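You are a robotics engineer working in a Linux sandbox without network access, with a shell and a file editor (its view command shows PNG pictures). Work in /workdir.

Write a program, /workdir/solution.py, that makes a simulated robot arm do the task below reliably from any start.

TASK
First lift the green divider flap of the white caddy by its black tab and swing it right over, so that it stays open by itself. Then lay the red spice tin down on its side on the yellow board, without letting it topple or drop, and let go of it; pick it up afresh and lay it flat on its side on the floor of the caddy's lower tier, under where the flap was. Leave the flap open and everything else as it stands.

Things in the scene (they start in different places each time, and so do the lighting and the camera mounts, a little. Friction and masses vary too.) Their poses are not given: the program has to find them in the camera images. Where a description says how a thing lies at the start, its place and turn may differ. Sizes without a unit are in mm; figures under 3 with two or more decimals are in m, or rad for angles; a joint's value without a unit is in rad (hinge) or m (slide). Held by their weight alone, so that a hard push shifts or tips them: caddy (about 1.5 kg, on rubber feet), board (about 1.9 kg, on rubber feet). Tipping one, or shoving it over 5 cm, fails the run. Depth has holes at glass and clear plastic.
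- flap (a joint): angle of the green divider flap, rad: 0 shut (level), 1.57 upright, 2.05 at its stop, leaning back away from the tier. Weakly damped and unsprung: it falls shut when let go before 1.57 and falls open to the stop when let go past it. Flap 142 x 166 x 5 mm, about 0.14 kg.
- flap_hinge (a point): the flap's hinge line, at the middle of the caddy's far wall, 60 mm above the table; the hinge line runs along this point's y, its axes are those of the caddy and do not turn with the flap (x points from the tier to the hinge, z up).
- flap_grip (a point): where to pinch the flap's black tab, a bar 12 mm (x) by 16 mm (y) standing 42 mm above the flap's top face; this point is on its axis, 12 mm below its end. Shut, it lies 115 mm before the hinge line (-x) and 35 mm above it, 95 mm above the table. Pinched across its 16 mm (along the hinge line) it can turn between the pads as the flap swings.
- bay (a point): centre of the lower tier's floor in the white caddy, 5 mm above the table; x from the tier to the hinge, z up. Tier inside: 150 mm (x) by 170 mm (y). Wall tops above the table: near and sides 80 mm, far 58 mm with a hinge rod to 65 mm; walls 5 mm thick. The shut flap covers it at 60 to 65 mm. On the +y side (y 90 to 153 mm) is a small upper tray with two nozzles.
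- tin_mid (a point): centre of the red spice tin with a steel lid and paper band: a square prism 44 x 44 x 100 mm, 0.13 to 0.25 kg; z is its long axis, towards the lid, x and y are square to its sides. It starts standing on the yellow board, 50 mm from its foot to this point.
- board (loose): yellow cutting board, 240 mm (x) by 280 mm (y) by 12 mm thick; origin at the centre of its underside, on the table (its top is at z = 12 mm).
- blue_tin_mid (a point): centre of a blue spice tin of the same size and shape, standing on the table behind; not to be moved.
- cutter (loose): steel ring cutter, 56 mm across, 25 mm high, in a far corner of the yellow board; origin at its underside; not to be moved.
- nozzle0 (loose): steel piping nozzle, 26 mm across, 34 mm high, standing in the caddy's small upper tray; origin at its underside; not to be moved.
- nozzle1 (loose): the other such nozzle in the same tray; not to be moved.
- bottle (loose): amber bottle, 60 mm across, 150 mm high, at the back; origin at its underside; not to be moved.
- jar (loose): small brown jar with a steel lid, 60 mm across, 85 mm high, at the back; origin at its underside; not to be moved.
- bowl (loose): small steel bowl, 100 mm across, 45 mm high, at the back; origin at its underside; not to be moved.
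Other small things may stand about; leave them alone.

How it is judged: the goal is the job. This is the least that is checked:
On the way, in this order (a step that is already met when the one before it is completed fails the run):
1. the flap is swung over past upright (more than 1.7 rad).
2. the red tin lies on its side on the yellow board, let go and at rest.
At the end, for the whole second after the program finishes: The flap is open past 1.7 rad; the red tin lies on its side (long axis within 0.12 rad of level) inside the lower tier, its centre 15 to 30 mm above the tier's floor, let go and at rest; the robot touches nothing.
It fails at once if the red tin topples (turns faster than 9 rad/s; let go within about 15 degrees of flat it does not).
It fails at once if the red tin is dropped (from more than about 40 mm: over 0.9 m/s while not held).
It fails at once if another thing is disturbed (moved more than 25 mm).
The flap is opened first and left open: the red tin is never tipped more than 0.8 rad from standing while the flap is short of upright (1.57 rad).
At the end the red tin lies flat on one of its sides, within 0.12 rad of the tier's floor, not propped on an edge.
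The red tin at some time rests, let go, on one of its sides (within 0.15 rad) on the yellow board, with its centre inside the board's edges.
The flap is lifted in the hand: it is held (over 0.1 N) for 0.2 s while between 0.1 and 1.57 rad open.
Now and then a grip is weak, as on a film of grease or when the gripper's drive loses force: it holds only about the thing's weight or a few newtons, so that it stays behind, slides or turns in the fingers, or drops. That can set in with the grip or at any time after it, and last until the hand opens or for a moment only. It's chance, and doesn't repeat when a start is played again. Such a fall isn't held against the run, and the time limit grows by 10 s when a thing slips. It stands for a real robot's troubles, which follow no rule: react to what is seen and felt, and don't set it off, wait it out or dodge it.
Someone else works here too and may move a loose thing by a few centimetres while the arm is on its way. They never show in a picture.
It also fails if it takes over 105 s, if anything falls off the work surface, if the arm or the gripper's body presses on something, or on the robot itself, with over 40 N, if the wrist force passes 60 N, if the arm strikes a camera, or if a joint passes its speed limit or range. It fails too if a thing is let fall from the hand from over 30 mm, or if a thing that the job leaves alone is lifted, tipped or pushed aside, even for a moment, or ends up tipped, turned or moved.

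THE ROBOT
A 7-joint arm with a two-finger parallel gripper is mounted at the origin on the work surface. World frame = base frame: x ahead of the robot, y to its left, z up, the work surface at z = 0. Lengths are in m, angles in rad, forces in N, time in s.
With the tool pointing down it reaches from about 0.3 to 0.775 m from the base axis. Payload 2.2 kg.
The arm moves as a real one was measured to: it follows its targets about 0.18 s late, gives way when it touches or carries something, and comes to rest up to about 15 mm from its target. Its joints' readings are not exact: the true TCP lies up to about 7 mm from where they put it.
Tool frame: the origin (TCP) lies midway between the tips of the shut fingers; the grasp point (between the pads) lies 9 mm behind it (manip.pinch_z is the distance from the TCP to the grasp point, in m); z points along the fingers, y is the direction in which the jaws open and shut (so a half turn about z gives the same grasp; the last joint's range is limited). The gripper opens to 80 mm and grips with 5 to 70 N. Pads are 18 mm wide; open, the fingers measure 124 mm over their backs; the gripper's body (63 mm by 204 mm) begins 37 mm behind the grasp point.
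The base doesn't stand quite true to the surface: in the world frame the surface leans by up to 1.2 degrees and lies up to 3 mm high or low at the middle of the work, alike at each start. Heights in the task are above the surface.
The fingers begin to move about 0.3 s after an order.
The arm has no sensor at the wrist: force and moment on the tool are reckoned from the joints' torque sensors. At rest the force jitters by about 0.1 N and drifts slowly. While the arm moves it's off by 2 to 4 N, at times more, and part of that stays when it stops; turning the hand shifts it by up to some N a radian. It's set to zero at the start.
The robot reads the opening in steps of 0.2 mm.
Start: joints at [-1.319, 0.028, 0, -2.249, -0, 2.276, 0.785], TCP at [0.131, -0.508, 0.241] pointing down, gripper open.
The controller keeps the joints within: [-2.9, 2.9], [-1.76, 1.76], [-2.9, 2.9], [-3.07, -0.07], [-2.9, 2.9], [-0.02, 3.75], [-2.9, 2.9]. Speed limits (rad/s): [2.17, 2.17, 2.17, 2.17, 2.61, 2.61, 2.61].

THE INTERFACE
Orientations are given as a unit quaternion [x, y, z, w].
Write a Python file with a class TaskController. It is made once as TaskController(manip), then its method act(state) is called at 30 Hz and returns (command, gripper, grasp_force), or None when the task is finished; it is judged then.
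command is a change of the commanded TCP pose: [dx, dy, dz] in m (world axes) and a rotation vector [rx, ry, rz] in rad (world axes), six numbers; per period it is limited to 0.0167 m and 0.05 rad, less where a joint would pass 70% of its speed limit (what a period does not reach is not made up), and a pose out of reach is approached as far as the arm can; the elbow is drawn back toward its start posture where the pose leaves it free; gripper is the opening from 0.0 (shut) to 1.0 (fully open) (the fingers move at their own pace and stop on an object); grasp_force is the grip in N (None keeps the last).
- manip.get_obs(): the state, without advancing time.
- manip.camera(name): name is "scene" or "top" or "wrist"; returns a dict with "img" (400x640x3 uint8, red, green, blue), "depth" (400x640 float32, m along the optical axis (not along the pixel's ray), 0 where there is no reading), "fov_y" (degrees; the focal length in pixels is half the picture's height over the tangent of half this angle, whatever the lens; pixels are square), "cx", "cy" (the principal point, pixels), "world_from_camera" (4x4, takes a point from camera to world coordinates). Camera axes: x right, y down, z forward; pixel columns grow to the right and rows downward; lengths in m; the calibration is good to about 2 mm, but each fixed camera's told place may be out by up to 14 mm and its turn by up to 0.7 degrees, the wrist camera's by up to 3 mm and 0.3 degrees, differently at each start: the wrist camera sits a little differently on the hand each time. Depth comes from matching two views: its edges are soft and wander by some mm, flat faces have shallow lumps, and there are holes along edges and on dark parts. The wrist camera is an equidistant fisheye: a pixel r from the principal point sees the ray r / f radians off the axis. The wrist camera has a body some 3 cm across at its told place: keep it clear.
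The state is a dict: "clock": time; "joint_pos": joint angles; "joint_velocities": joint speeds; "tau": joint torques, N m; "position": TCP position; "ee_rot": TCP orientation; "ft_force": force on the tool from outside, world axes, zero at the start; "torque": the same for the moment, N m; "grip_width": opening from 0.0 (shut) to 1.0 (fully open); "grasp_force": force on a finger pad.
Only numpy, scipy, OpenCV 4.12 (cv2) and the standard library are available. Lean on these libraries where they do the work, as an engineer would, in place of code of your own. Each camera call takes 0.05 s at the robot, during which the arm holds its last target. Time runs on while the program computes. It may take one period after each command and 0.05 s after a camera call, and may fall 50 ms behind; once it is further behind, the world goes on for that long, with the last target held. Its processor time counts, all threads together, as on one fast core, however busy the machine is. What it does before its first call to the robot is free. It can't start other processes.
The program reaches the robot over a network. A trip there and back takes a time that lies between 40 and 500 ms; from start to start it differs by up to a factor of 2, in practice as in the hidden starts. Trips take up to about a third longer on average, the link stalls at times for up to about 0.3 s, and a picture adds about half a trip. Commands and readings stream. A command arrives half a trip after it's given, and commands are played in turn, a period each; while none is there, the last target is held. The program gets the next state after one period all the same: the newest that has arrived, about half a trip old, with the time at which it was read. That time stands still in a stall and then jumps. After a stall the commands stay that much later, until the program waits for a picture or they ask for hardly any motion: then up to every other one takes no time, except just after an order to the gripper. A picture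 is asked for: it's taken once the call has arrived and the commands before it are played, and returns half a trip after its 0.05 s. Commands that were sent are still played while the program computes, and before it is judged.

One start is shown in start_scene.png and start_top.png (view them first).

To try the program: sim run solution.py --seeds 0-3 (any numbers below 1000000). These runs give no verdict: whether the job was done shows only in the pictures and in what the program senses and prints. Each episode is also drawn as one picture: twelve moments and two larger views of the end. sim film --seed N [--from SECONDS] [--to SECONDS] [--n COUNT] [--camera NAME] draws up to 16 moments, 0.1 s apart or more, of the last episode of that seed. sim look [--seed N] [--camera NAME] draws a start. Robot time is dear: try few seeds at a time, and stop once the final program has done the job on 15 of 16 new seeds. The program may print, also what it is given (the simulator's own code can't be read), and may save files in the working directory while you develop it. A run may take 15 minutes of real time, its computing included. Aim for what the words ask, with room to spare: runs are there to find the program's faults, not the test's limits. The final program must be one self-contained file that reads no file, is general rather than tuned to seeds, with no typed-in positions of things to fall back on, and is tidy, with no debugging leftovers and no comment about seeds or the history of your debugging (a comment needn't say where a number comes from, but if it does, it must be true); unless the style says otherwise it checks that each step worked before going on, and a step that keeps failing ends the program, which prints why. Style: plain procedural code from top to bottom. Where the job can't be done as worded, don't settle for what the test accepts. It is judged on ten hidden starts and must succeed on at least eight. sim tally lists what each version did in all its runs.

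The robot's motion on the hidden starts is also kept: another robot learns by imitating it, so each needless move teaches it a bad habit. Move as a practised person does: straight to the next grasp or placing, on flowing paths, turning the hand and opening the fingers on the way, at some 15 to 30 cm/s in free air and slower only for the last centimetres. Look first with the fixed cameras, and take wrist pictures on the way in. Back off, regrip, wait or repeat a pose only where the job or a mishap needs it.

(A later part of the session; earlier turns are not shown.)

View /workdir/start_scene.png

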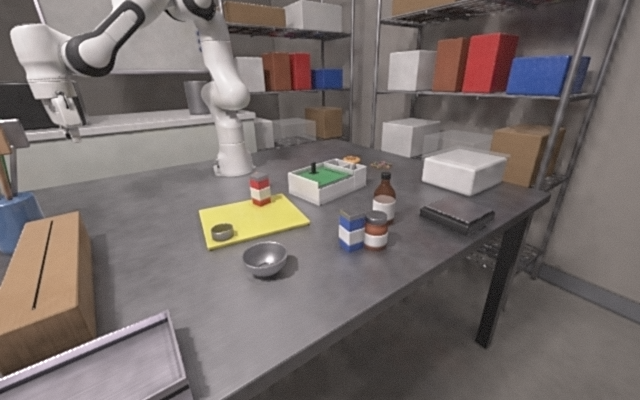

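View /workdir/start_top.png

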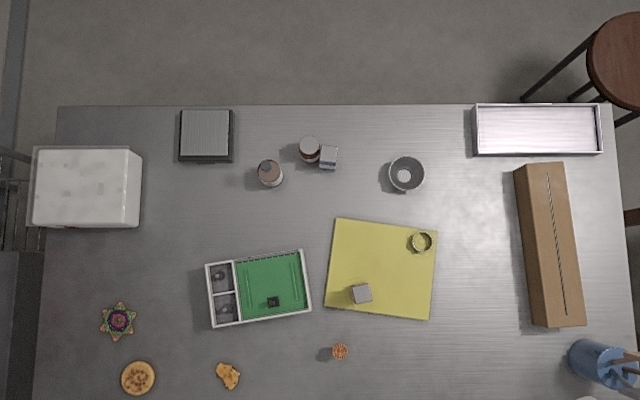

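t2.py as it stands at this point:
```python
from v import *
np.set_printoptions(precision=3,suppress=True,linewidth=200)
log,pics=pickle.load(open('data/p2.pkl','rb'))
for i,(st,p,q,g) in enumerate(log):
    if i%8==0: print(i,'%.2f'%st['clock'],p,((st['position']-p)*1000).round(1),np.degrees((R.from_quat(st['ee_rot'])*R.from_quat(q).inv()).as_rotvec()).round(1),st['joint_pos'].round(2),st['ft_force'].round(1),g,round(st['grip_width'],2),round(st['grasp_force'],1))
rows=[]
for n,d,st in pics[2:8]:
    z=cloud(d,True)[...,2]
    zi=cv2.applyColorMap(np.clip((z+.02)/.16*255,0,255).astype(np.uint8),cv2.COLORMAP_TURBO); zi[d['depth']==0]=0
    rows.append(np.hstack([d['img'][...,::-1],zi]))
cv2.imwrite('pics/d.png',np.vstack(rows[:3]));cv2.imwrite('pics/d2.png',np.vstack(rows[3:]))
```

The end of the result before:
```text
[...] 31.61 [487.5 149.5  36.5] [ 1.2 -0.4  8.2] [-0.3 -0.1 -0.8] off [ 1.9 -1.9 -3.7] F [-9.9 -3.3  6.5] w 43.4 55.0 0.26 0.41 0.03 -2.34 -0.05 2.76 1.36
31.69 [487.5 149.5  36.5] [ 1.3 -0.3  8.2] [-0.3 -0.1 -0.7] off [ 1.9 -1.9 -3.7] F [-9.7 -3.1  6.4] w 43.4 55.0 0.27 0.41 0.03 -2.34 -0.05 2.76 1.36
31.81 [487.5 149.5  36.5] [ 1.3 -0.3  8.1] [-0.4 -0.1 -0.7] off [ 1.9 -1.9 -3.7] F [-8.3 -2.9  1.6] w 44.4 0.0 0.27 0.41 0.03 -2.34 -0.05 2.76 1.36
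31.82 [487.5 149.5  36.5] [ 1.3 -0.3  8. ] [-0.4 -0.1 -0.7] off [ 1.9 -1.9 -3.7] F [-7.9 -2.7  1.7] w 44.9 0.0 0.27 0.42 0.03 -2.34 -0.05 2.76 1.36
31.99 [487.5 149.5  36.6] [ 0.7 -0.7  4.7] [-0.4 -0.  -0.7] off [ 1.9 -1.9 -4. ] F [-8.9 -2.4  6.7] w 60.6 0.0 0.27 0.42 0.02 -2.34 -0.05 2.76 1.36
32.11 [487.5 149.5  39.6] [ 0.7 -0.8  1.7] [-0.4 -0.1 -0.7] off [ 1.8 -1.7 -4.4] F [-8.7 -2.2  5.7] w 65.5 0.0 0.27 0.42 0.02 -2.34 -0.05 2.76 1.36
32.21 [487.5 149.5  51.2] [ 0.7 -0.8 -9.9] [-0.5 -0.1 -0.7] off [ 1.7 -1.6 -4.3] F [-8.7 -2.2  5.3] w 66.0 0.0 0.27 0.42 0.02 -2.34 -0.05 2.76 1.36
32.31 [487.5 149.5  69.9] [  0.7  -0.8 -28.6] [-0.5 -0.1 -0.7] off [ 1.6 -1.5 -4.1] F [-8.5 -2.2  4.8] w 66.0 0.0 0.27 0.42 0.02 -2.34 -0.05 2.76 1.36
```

```bash
cd /workdir; cat > rp.py <<'E'
import pickle,numpy as np,cv2,solution as S
from types import SimpleNamespace as NS
np.set_printoptions(precision=4,suppress=True,linewidth=200)
def views(f):
    log,pics=pickle.load(open(f,'rb')); rb=NS(mount_error=np.eye(4),table=np.eye(4)); out=[]
    for i,(n,c,st,tb) in enumerate(pics):
        rb.manip=NS(camera=lambda n:c,get_obs=lambda:st); rb.state=st; rb.table=tb
        if i==0: w=S.survey(rb)
        elif i==1: S.calibrate_wrist(rb)
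        elif n=='wrist': v=S.look_wrist(rb); v.img=c['img']; v.t=st['clock']; out.append(v)
    return w,out
def plot(P,ax,lim,sc,col):
    (a0,a1),(b0,b1)=lim; im=np.zeros((int((b1-b0)*sc),int((a1-a0)*sc),3),np.uint8)
    c=cv2.applyColorMap(np.clip(col*255,0,255).astype(np.uint8)[:,None],cv2.COLORMAP_TURBO)[:,0]
    for k in np.argsort(col): cv2.circle(im,(int((P[k,ax[0]]-a0)*sc),int((b1-P[k,ax[1]])*sc)),1,c[k].tolist(),-1)
    return im
E
cat > t6.py <<'E'
from rp import *
rows=[]
for f in ('data/r20554_3187.pkl','data/r20554_3188.pkl'):
    w,V=views(f); v=V[0]; c=S.find_caddy(v,w.caddy); P=S.into(c,v.points); P=P[(P[:,2]>.05)&(P[:,2]<.12)]
    a=plot(P,(1,0),((-.1,.17),(-.1,.1)),2500,(P[:,2]-.05)/.06)
    for x0,y0,x1,y1 in S.WALLS: cv2.line(a,(int((y0+.1)*2500),int((.1-x0)*2500)),(int((y1+.1)*2500),int((.1-x1)*2500)),(255,255,255))
    Q=P[abs(P[:,1])<.007]; b=plot(Q,(0,2),((-.1,.1),(.02,.12)),5000,(Q[:,2]-.05)/.06)
    for x in (-.08,-.075,-.0435,-.0315,.0775): cv2.line(b,(int((x+.1)*5000),0),(int((x+.1)*5000),500),(255,255,255))
    rows.append(np.hstack([a[:500],b[:500]]))
cv2.imwrite('pics/d.png',np.vstack(rows))
w,V=views('data/r20554_3187.pkl')
cv2.imwrite('pics/d2.png',np.vstack([np.hstack([v.img[...,::-1] for v in V[i:i+2]]) for i in (0,2,4)]))
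E
python3 t6.py
cat > t7.py <<'E'
import pickle,sys,numpy as np,solution as S
from scipy.optimize import least_squares
np.set_printoptions(precision=4,suppress=True,linewidth=200)
data=[]
for f in sys.argv[1:]:
    log,_=pickle.load(open(f,'rb')); t=np.array([l[0]['clock'] for l in log]); Q=np.array([l[0]['joint_pos'] for l in log])
    sent=np.array([S.moved(l[1],l[2]) for l in log]); qc=S.predict_joints(Q[0],sent[None],1)[0]
    tt=t.copy()
    for i in range(1,len(t)): tt[i]=max(tt[i],tt[i-1]+.02)
    g=np.arange(0,t[-1],1/30); u=np.r_[True,np.diff(t)>0]
    data.append((g,tt,qc,S.link_frames(np.transpose([np.interp(g,t[u],Q[u,j]) for j in range(7)]))[:,7],Q[0]))
def res(p,show=False):
    out=[]
    for n,(g,tt,qc,M,q0) in enumerate(data):
        c=np.transpose([np.interp(g-p[14+n],tt,qc[:,j]) for j in range(7)]); q=q0.copy(); o=[]
        k=1-np.exp(-1/30/p[7:14])
        for x in c: e=x-q; q=q+k*(e-np.clip(e,-p[:7],p[:7])); o.append(q)
        F=S.link_frames(np.array(o))[:,7]; e=np.c_[F[:,:3,3]-M[:,:3,3],.2*S.Rotation.from_matrix(F[:,:3,:3]@M[:,:3,:3].swapaxes(1,2)).as_rotvec()]
        if show: print(np.median(abs(e),0)*1000)
        out.append(e.ravel())
    return np.concatenate(out)
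r=least_squares(res,np.r_[[.005]*7,[.15]*7,[.15]*len(data)],bounds=(1e-4,1),loss='soft_l1',f_scale=.002,x_scale='jac',max_nfev=25); print(r.x[:7],r.x[7:14],r.x[14:]); res(r.x,True)
E
python3 t7.py data/r20554_*
```

View /workdir/pics/d.png

View /workdir/pics/d2.png

```text
[0.0002 0.0077 0.0017 0.0103 0.0181 0.0126 0.0217] [0.1157 0.1571 0.1143 0.1658 0.1395 0.1316 0.1501] [0.2547 0.2334]
[3.6408 1.419  3.2887 1.2876 1.9213 0.7477]
[2.4745 2.1463 3.0837 2.0139 1.4242 1.9628]
Traceback (most recent call last):
  File "/workdir/t6.py", line 9, in <module>
    rows.append(np.hstack([a[:500],b[:500]]))
                ~~~~~~~~~^^^^^^^^^^^^^^^^^^^
ValueError: all the input array dimensions except for the concatenation axis must match exactly, but along dimension 0, the array at index 0 has size 500 and the array at index 1 has size 499
```

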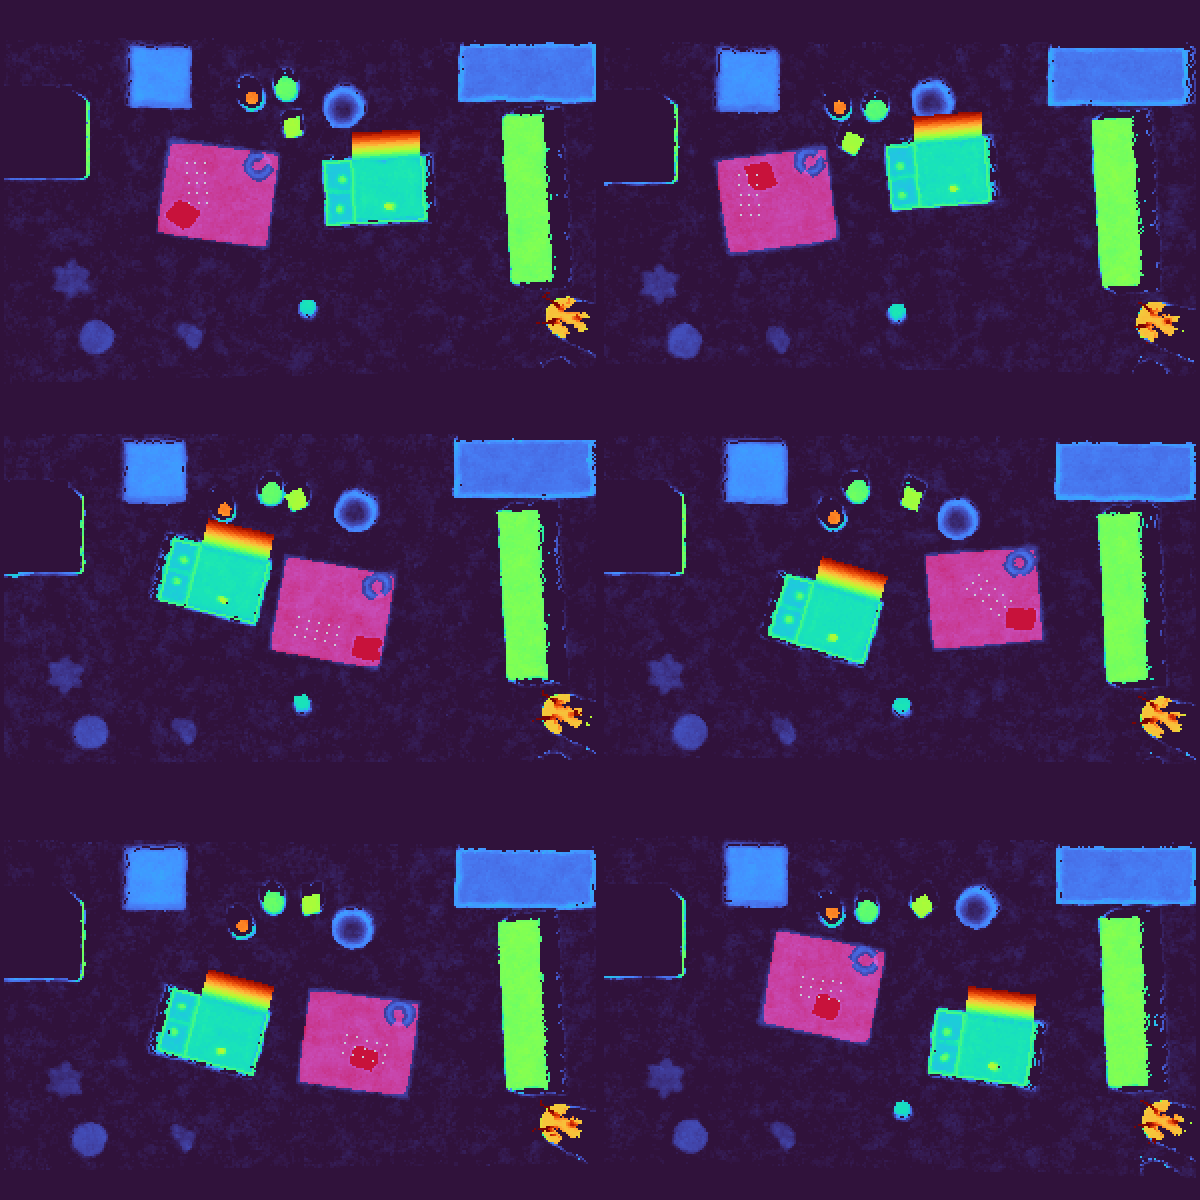

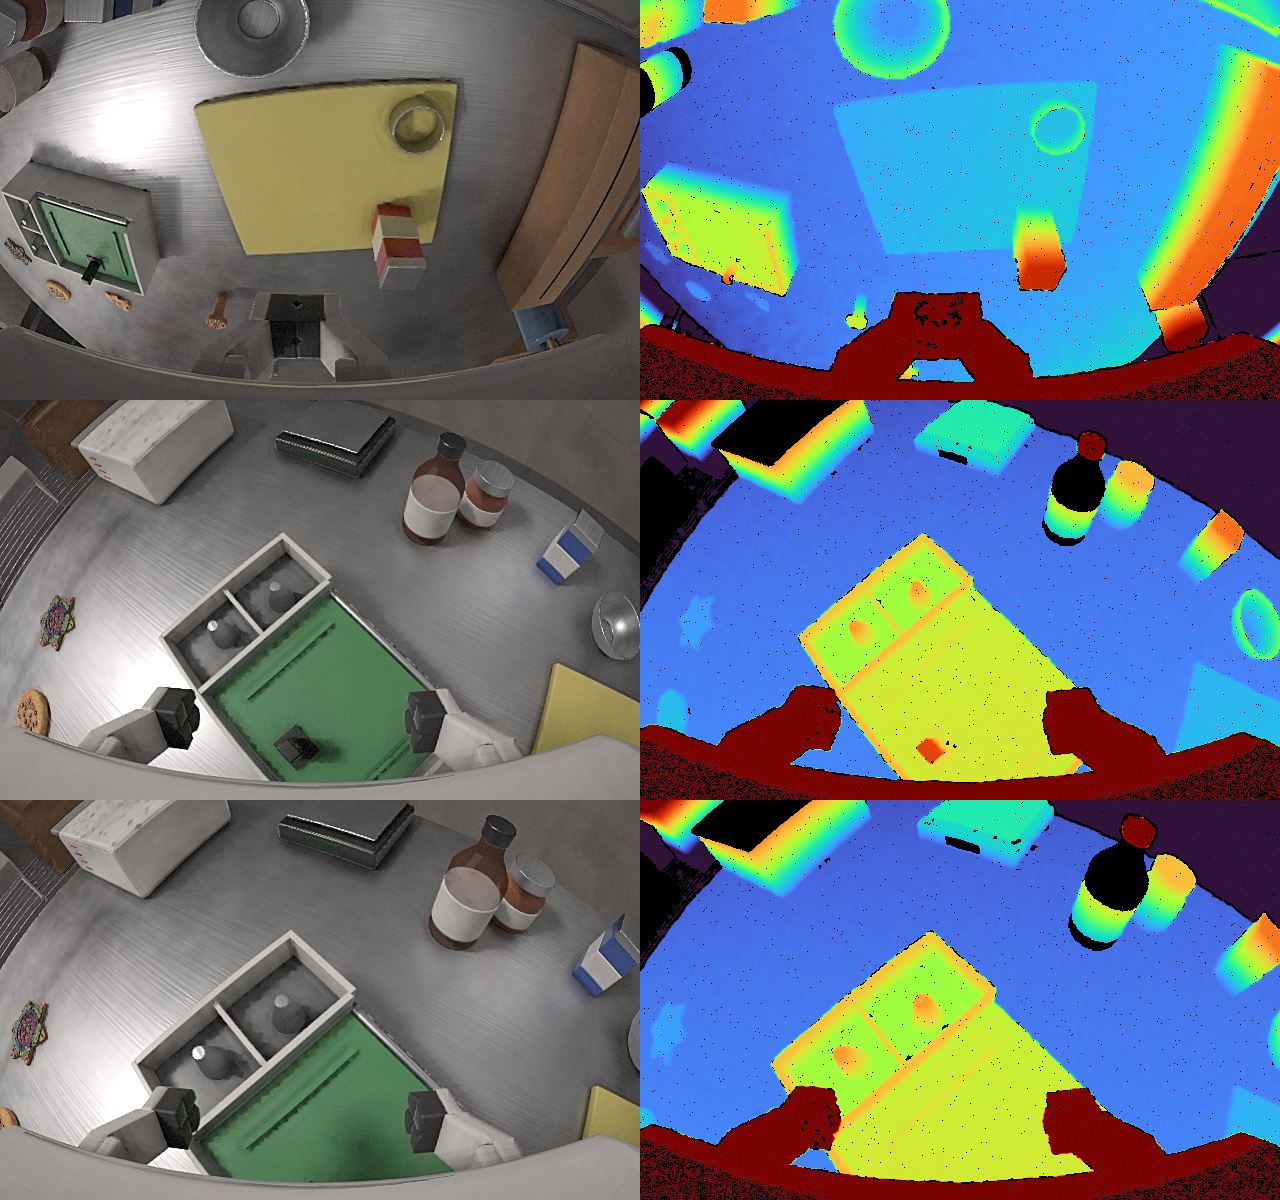

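```bash
cd /workdir; sed -i 's/a\[:500\],b\[:500\]/a[:499],b[:499]/' t6.py; python3 t6.py
```

View /workdir/pics/d.png

View /workdir/pics/d2.png

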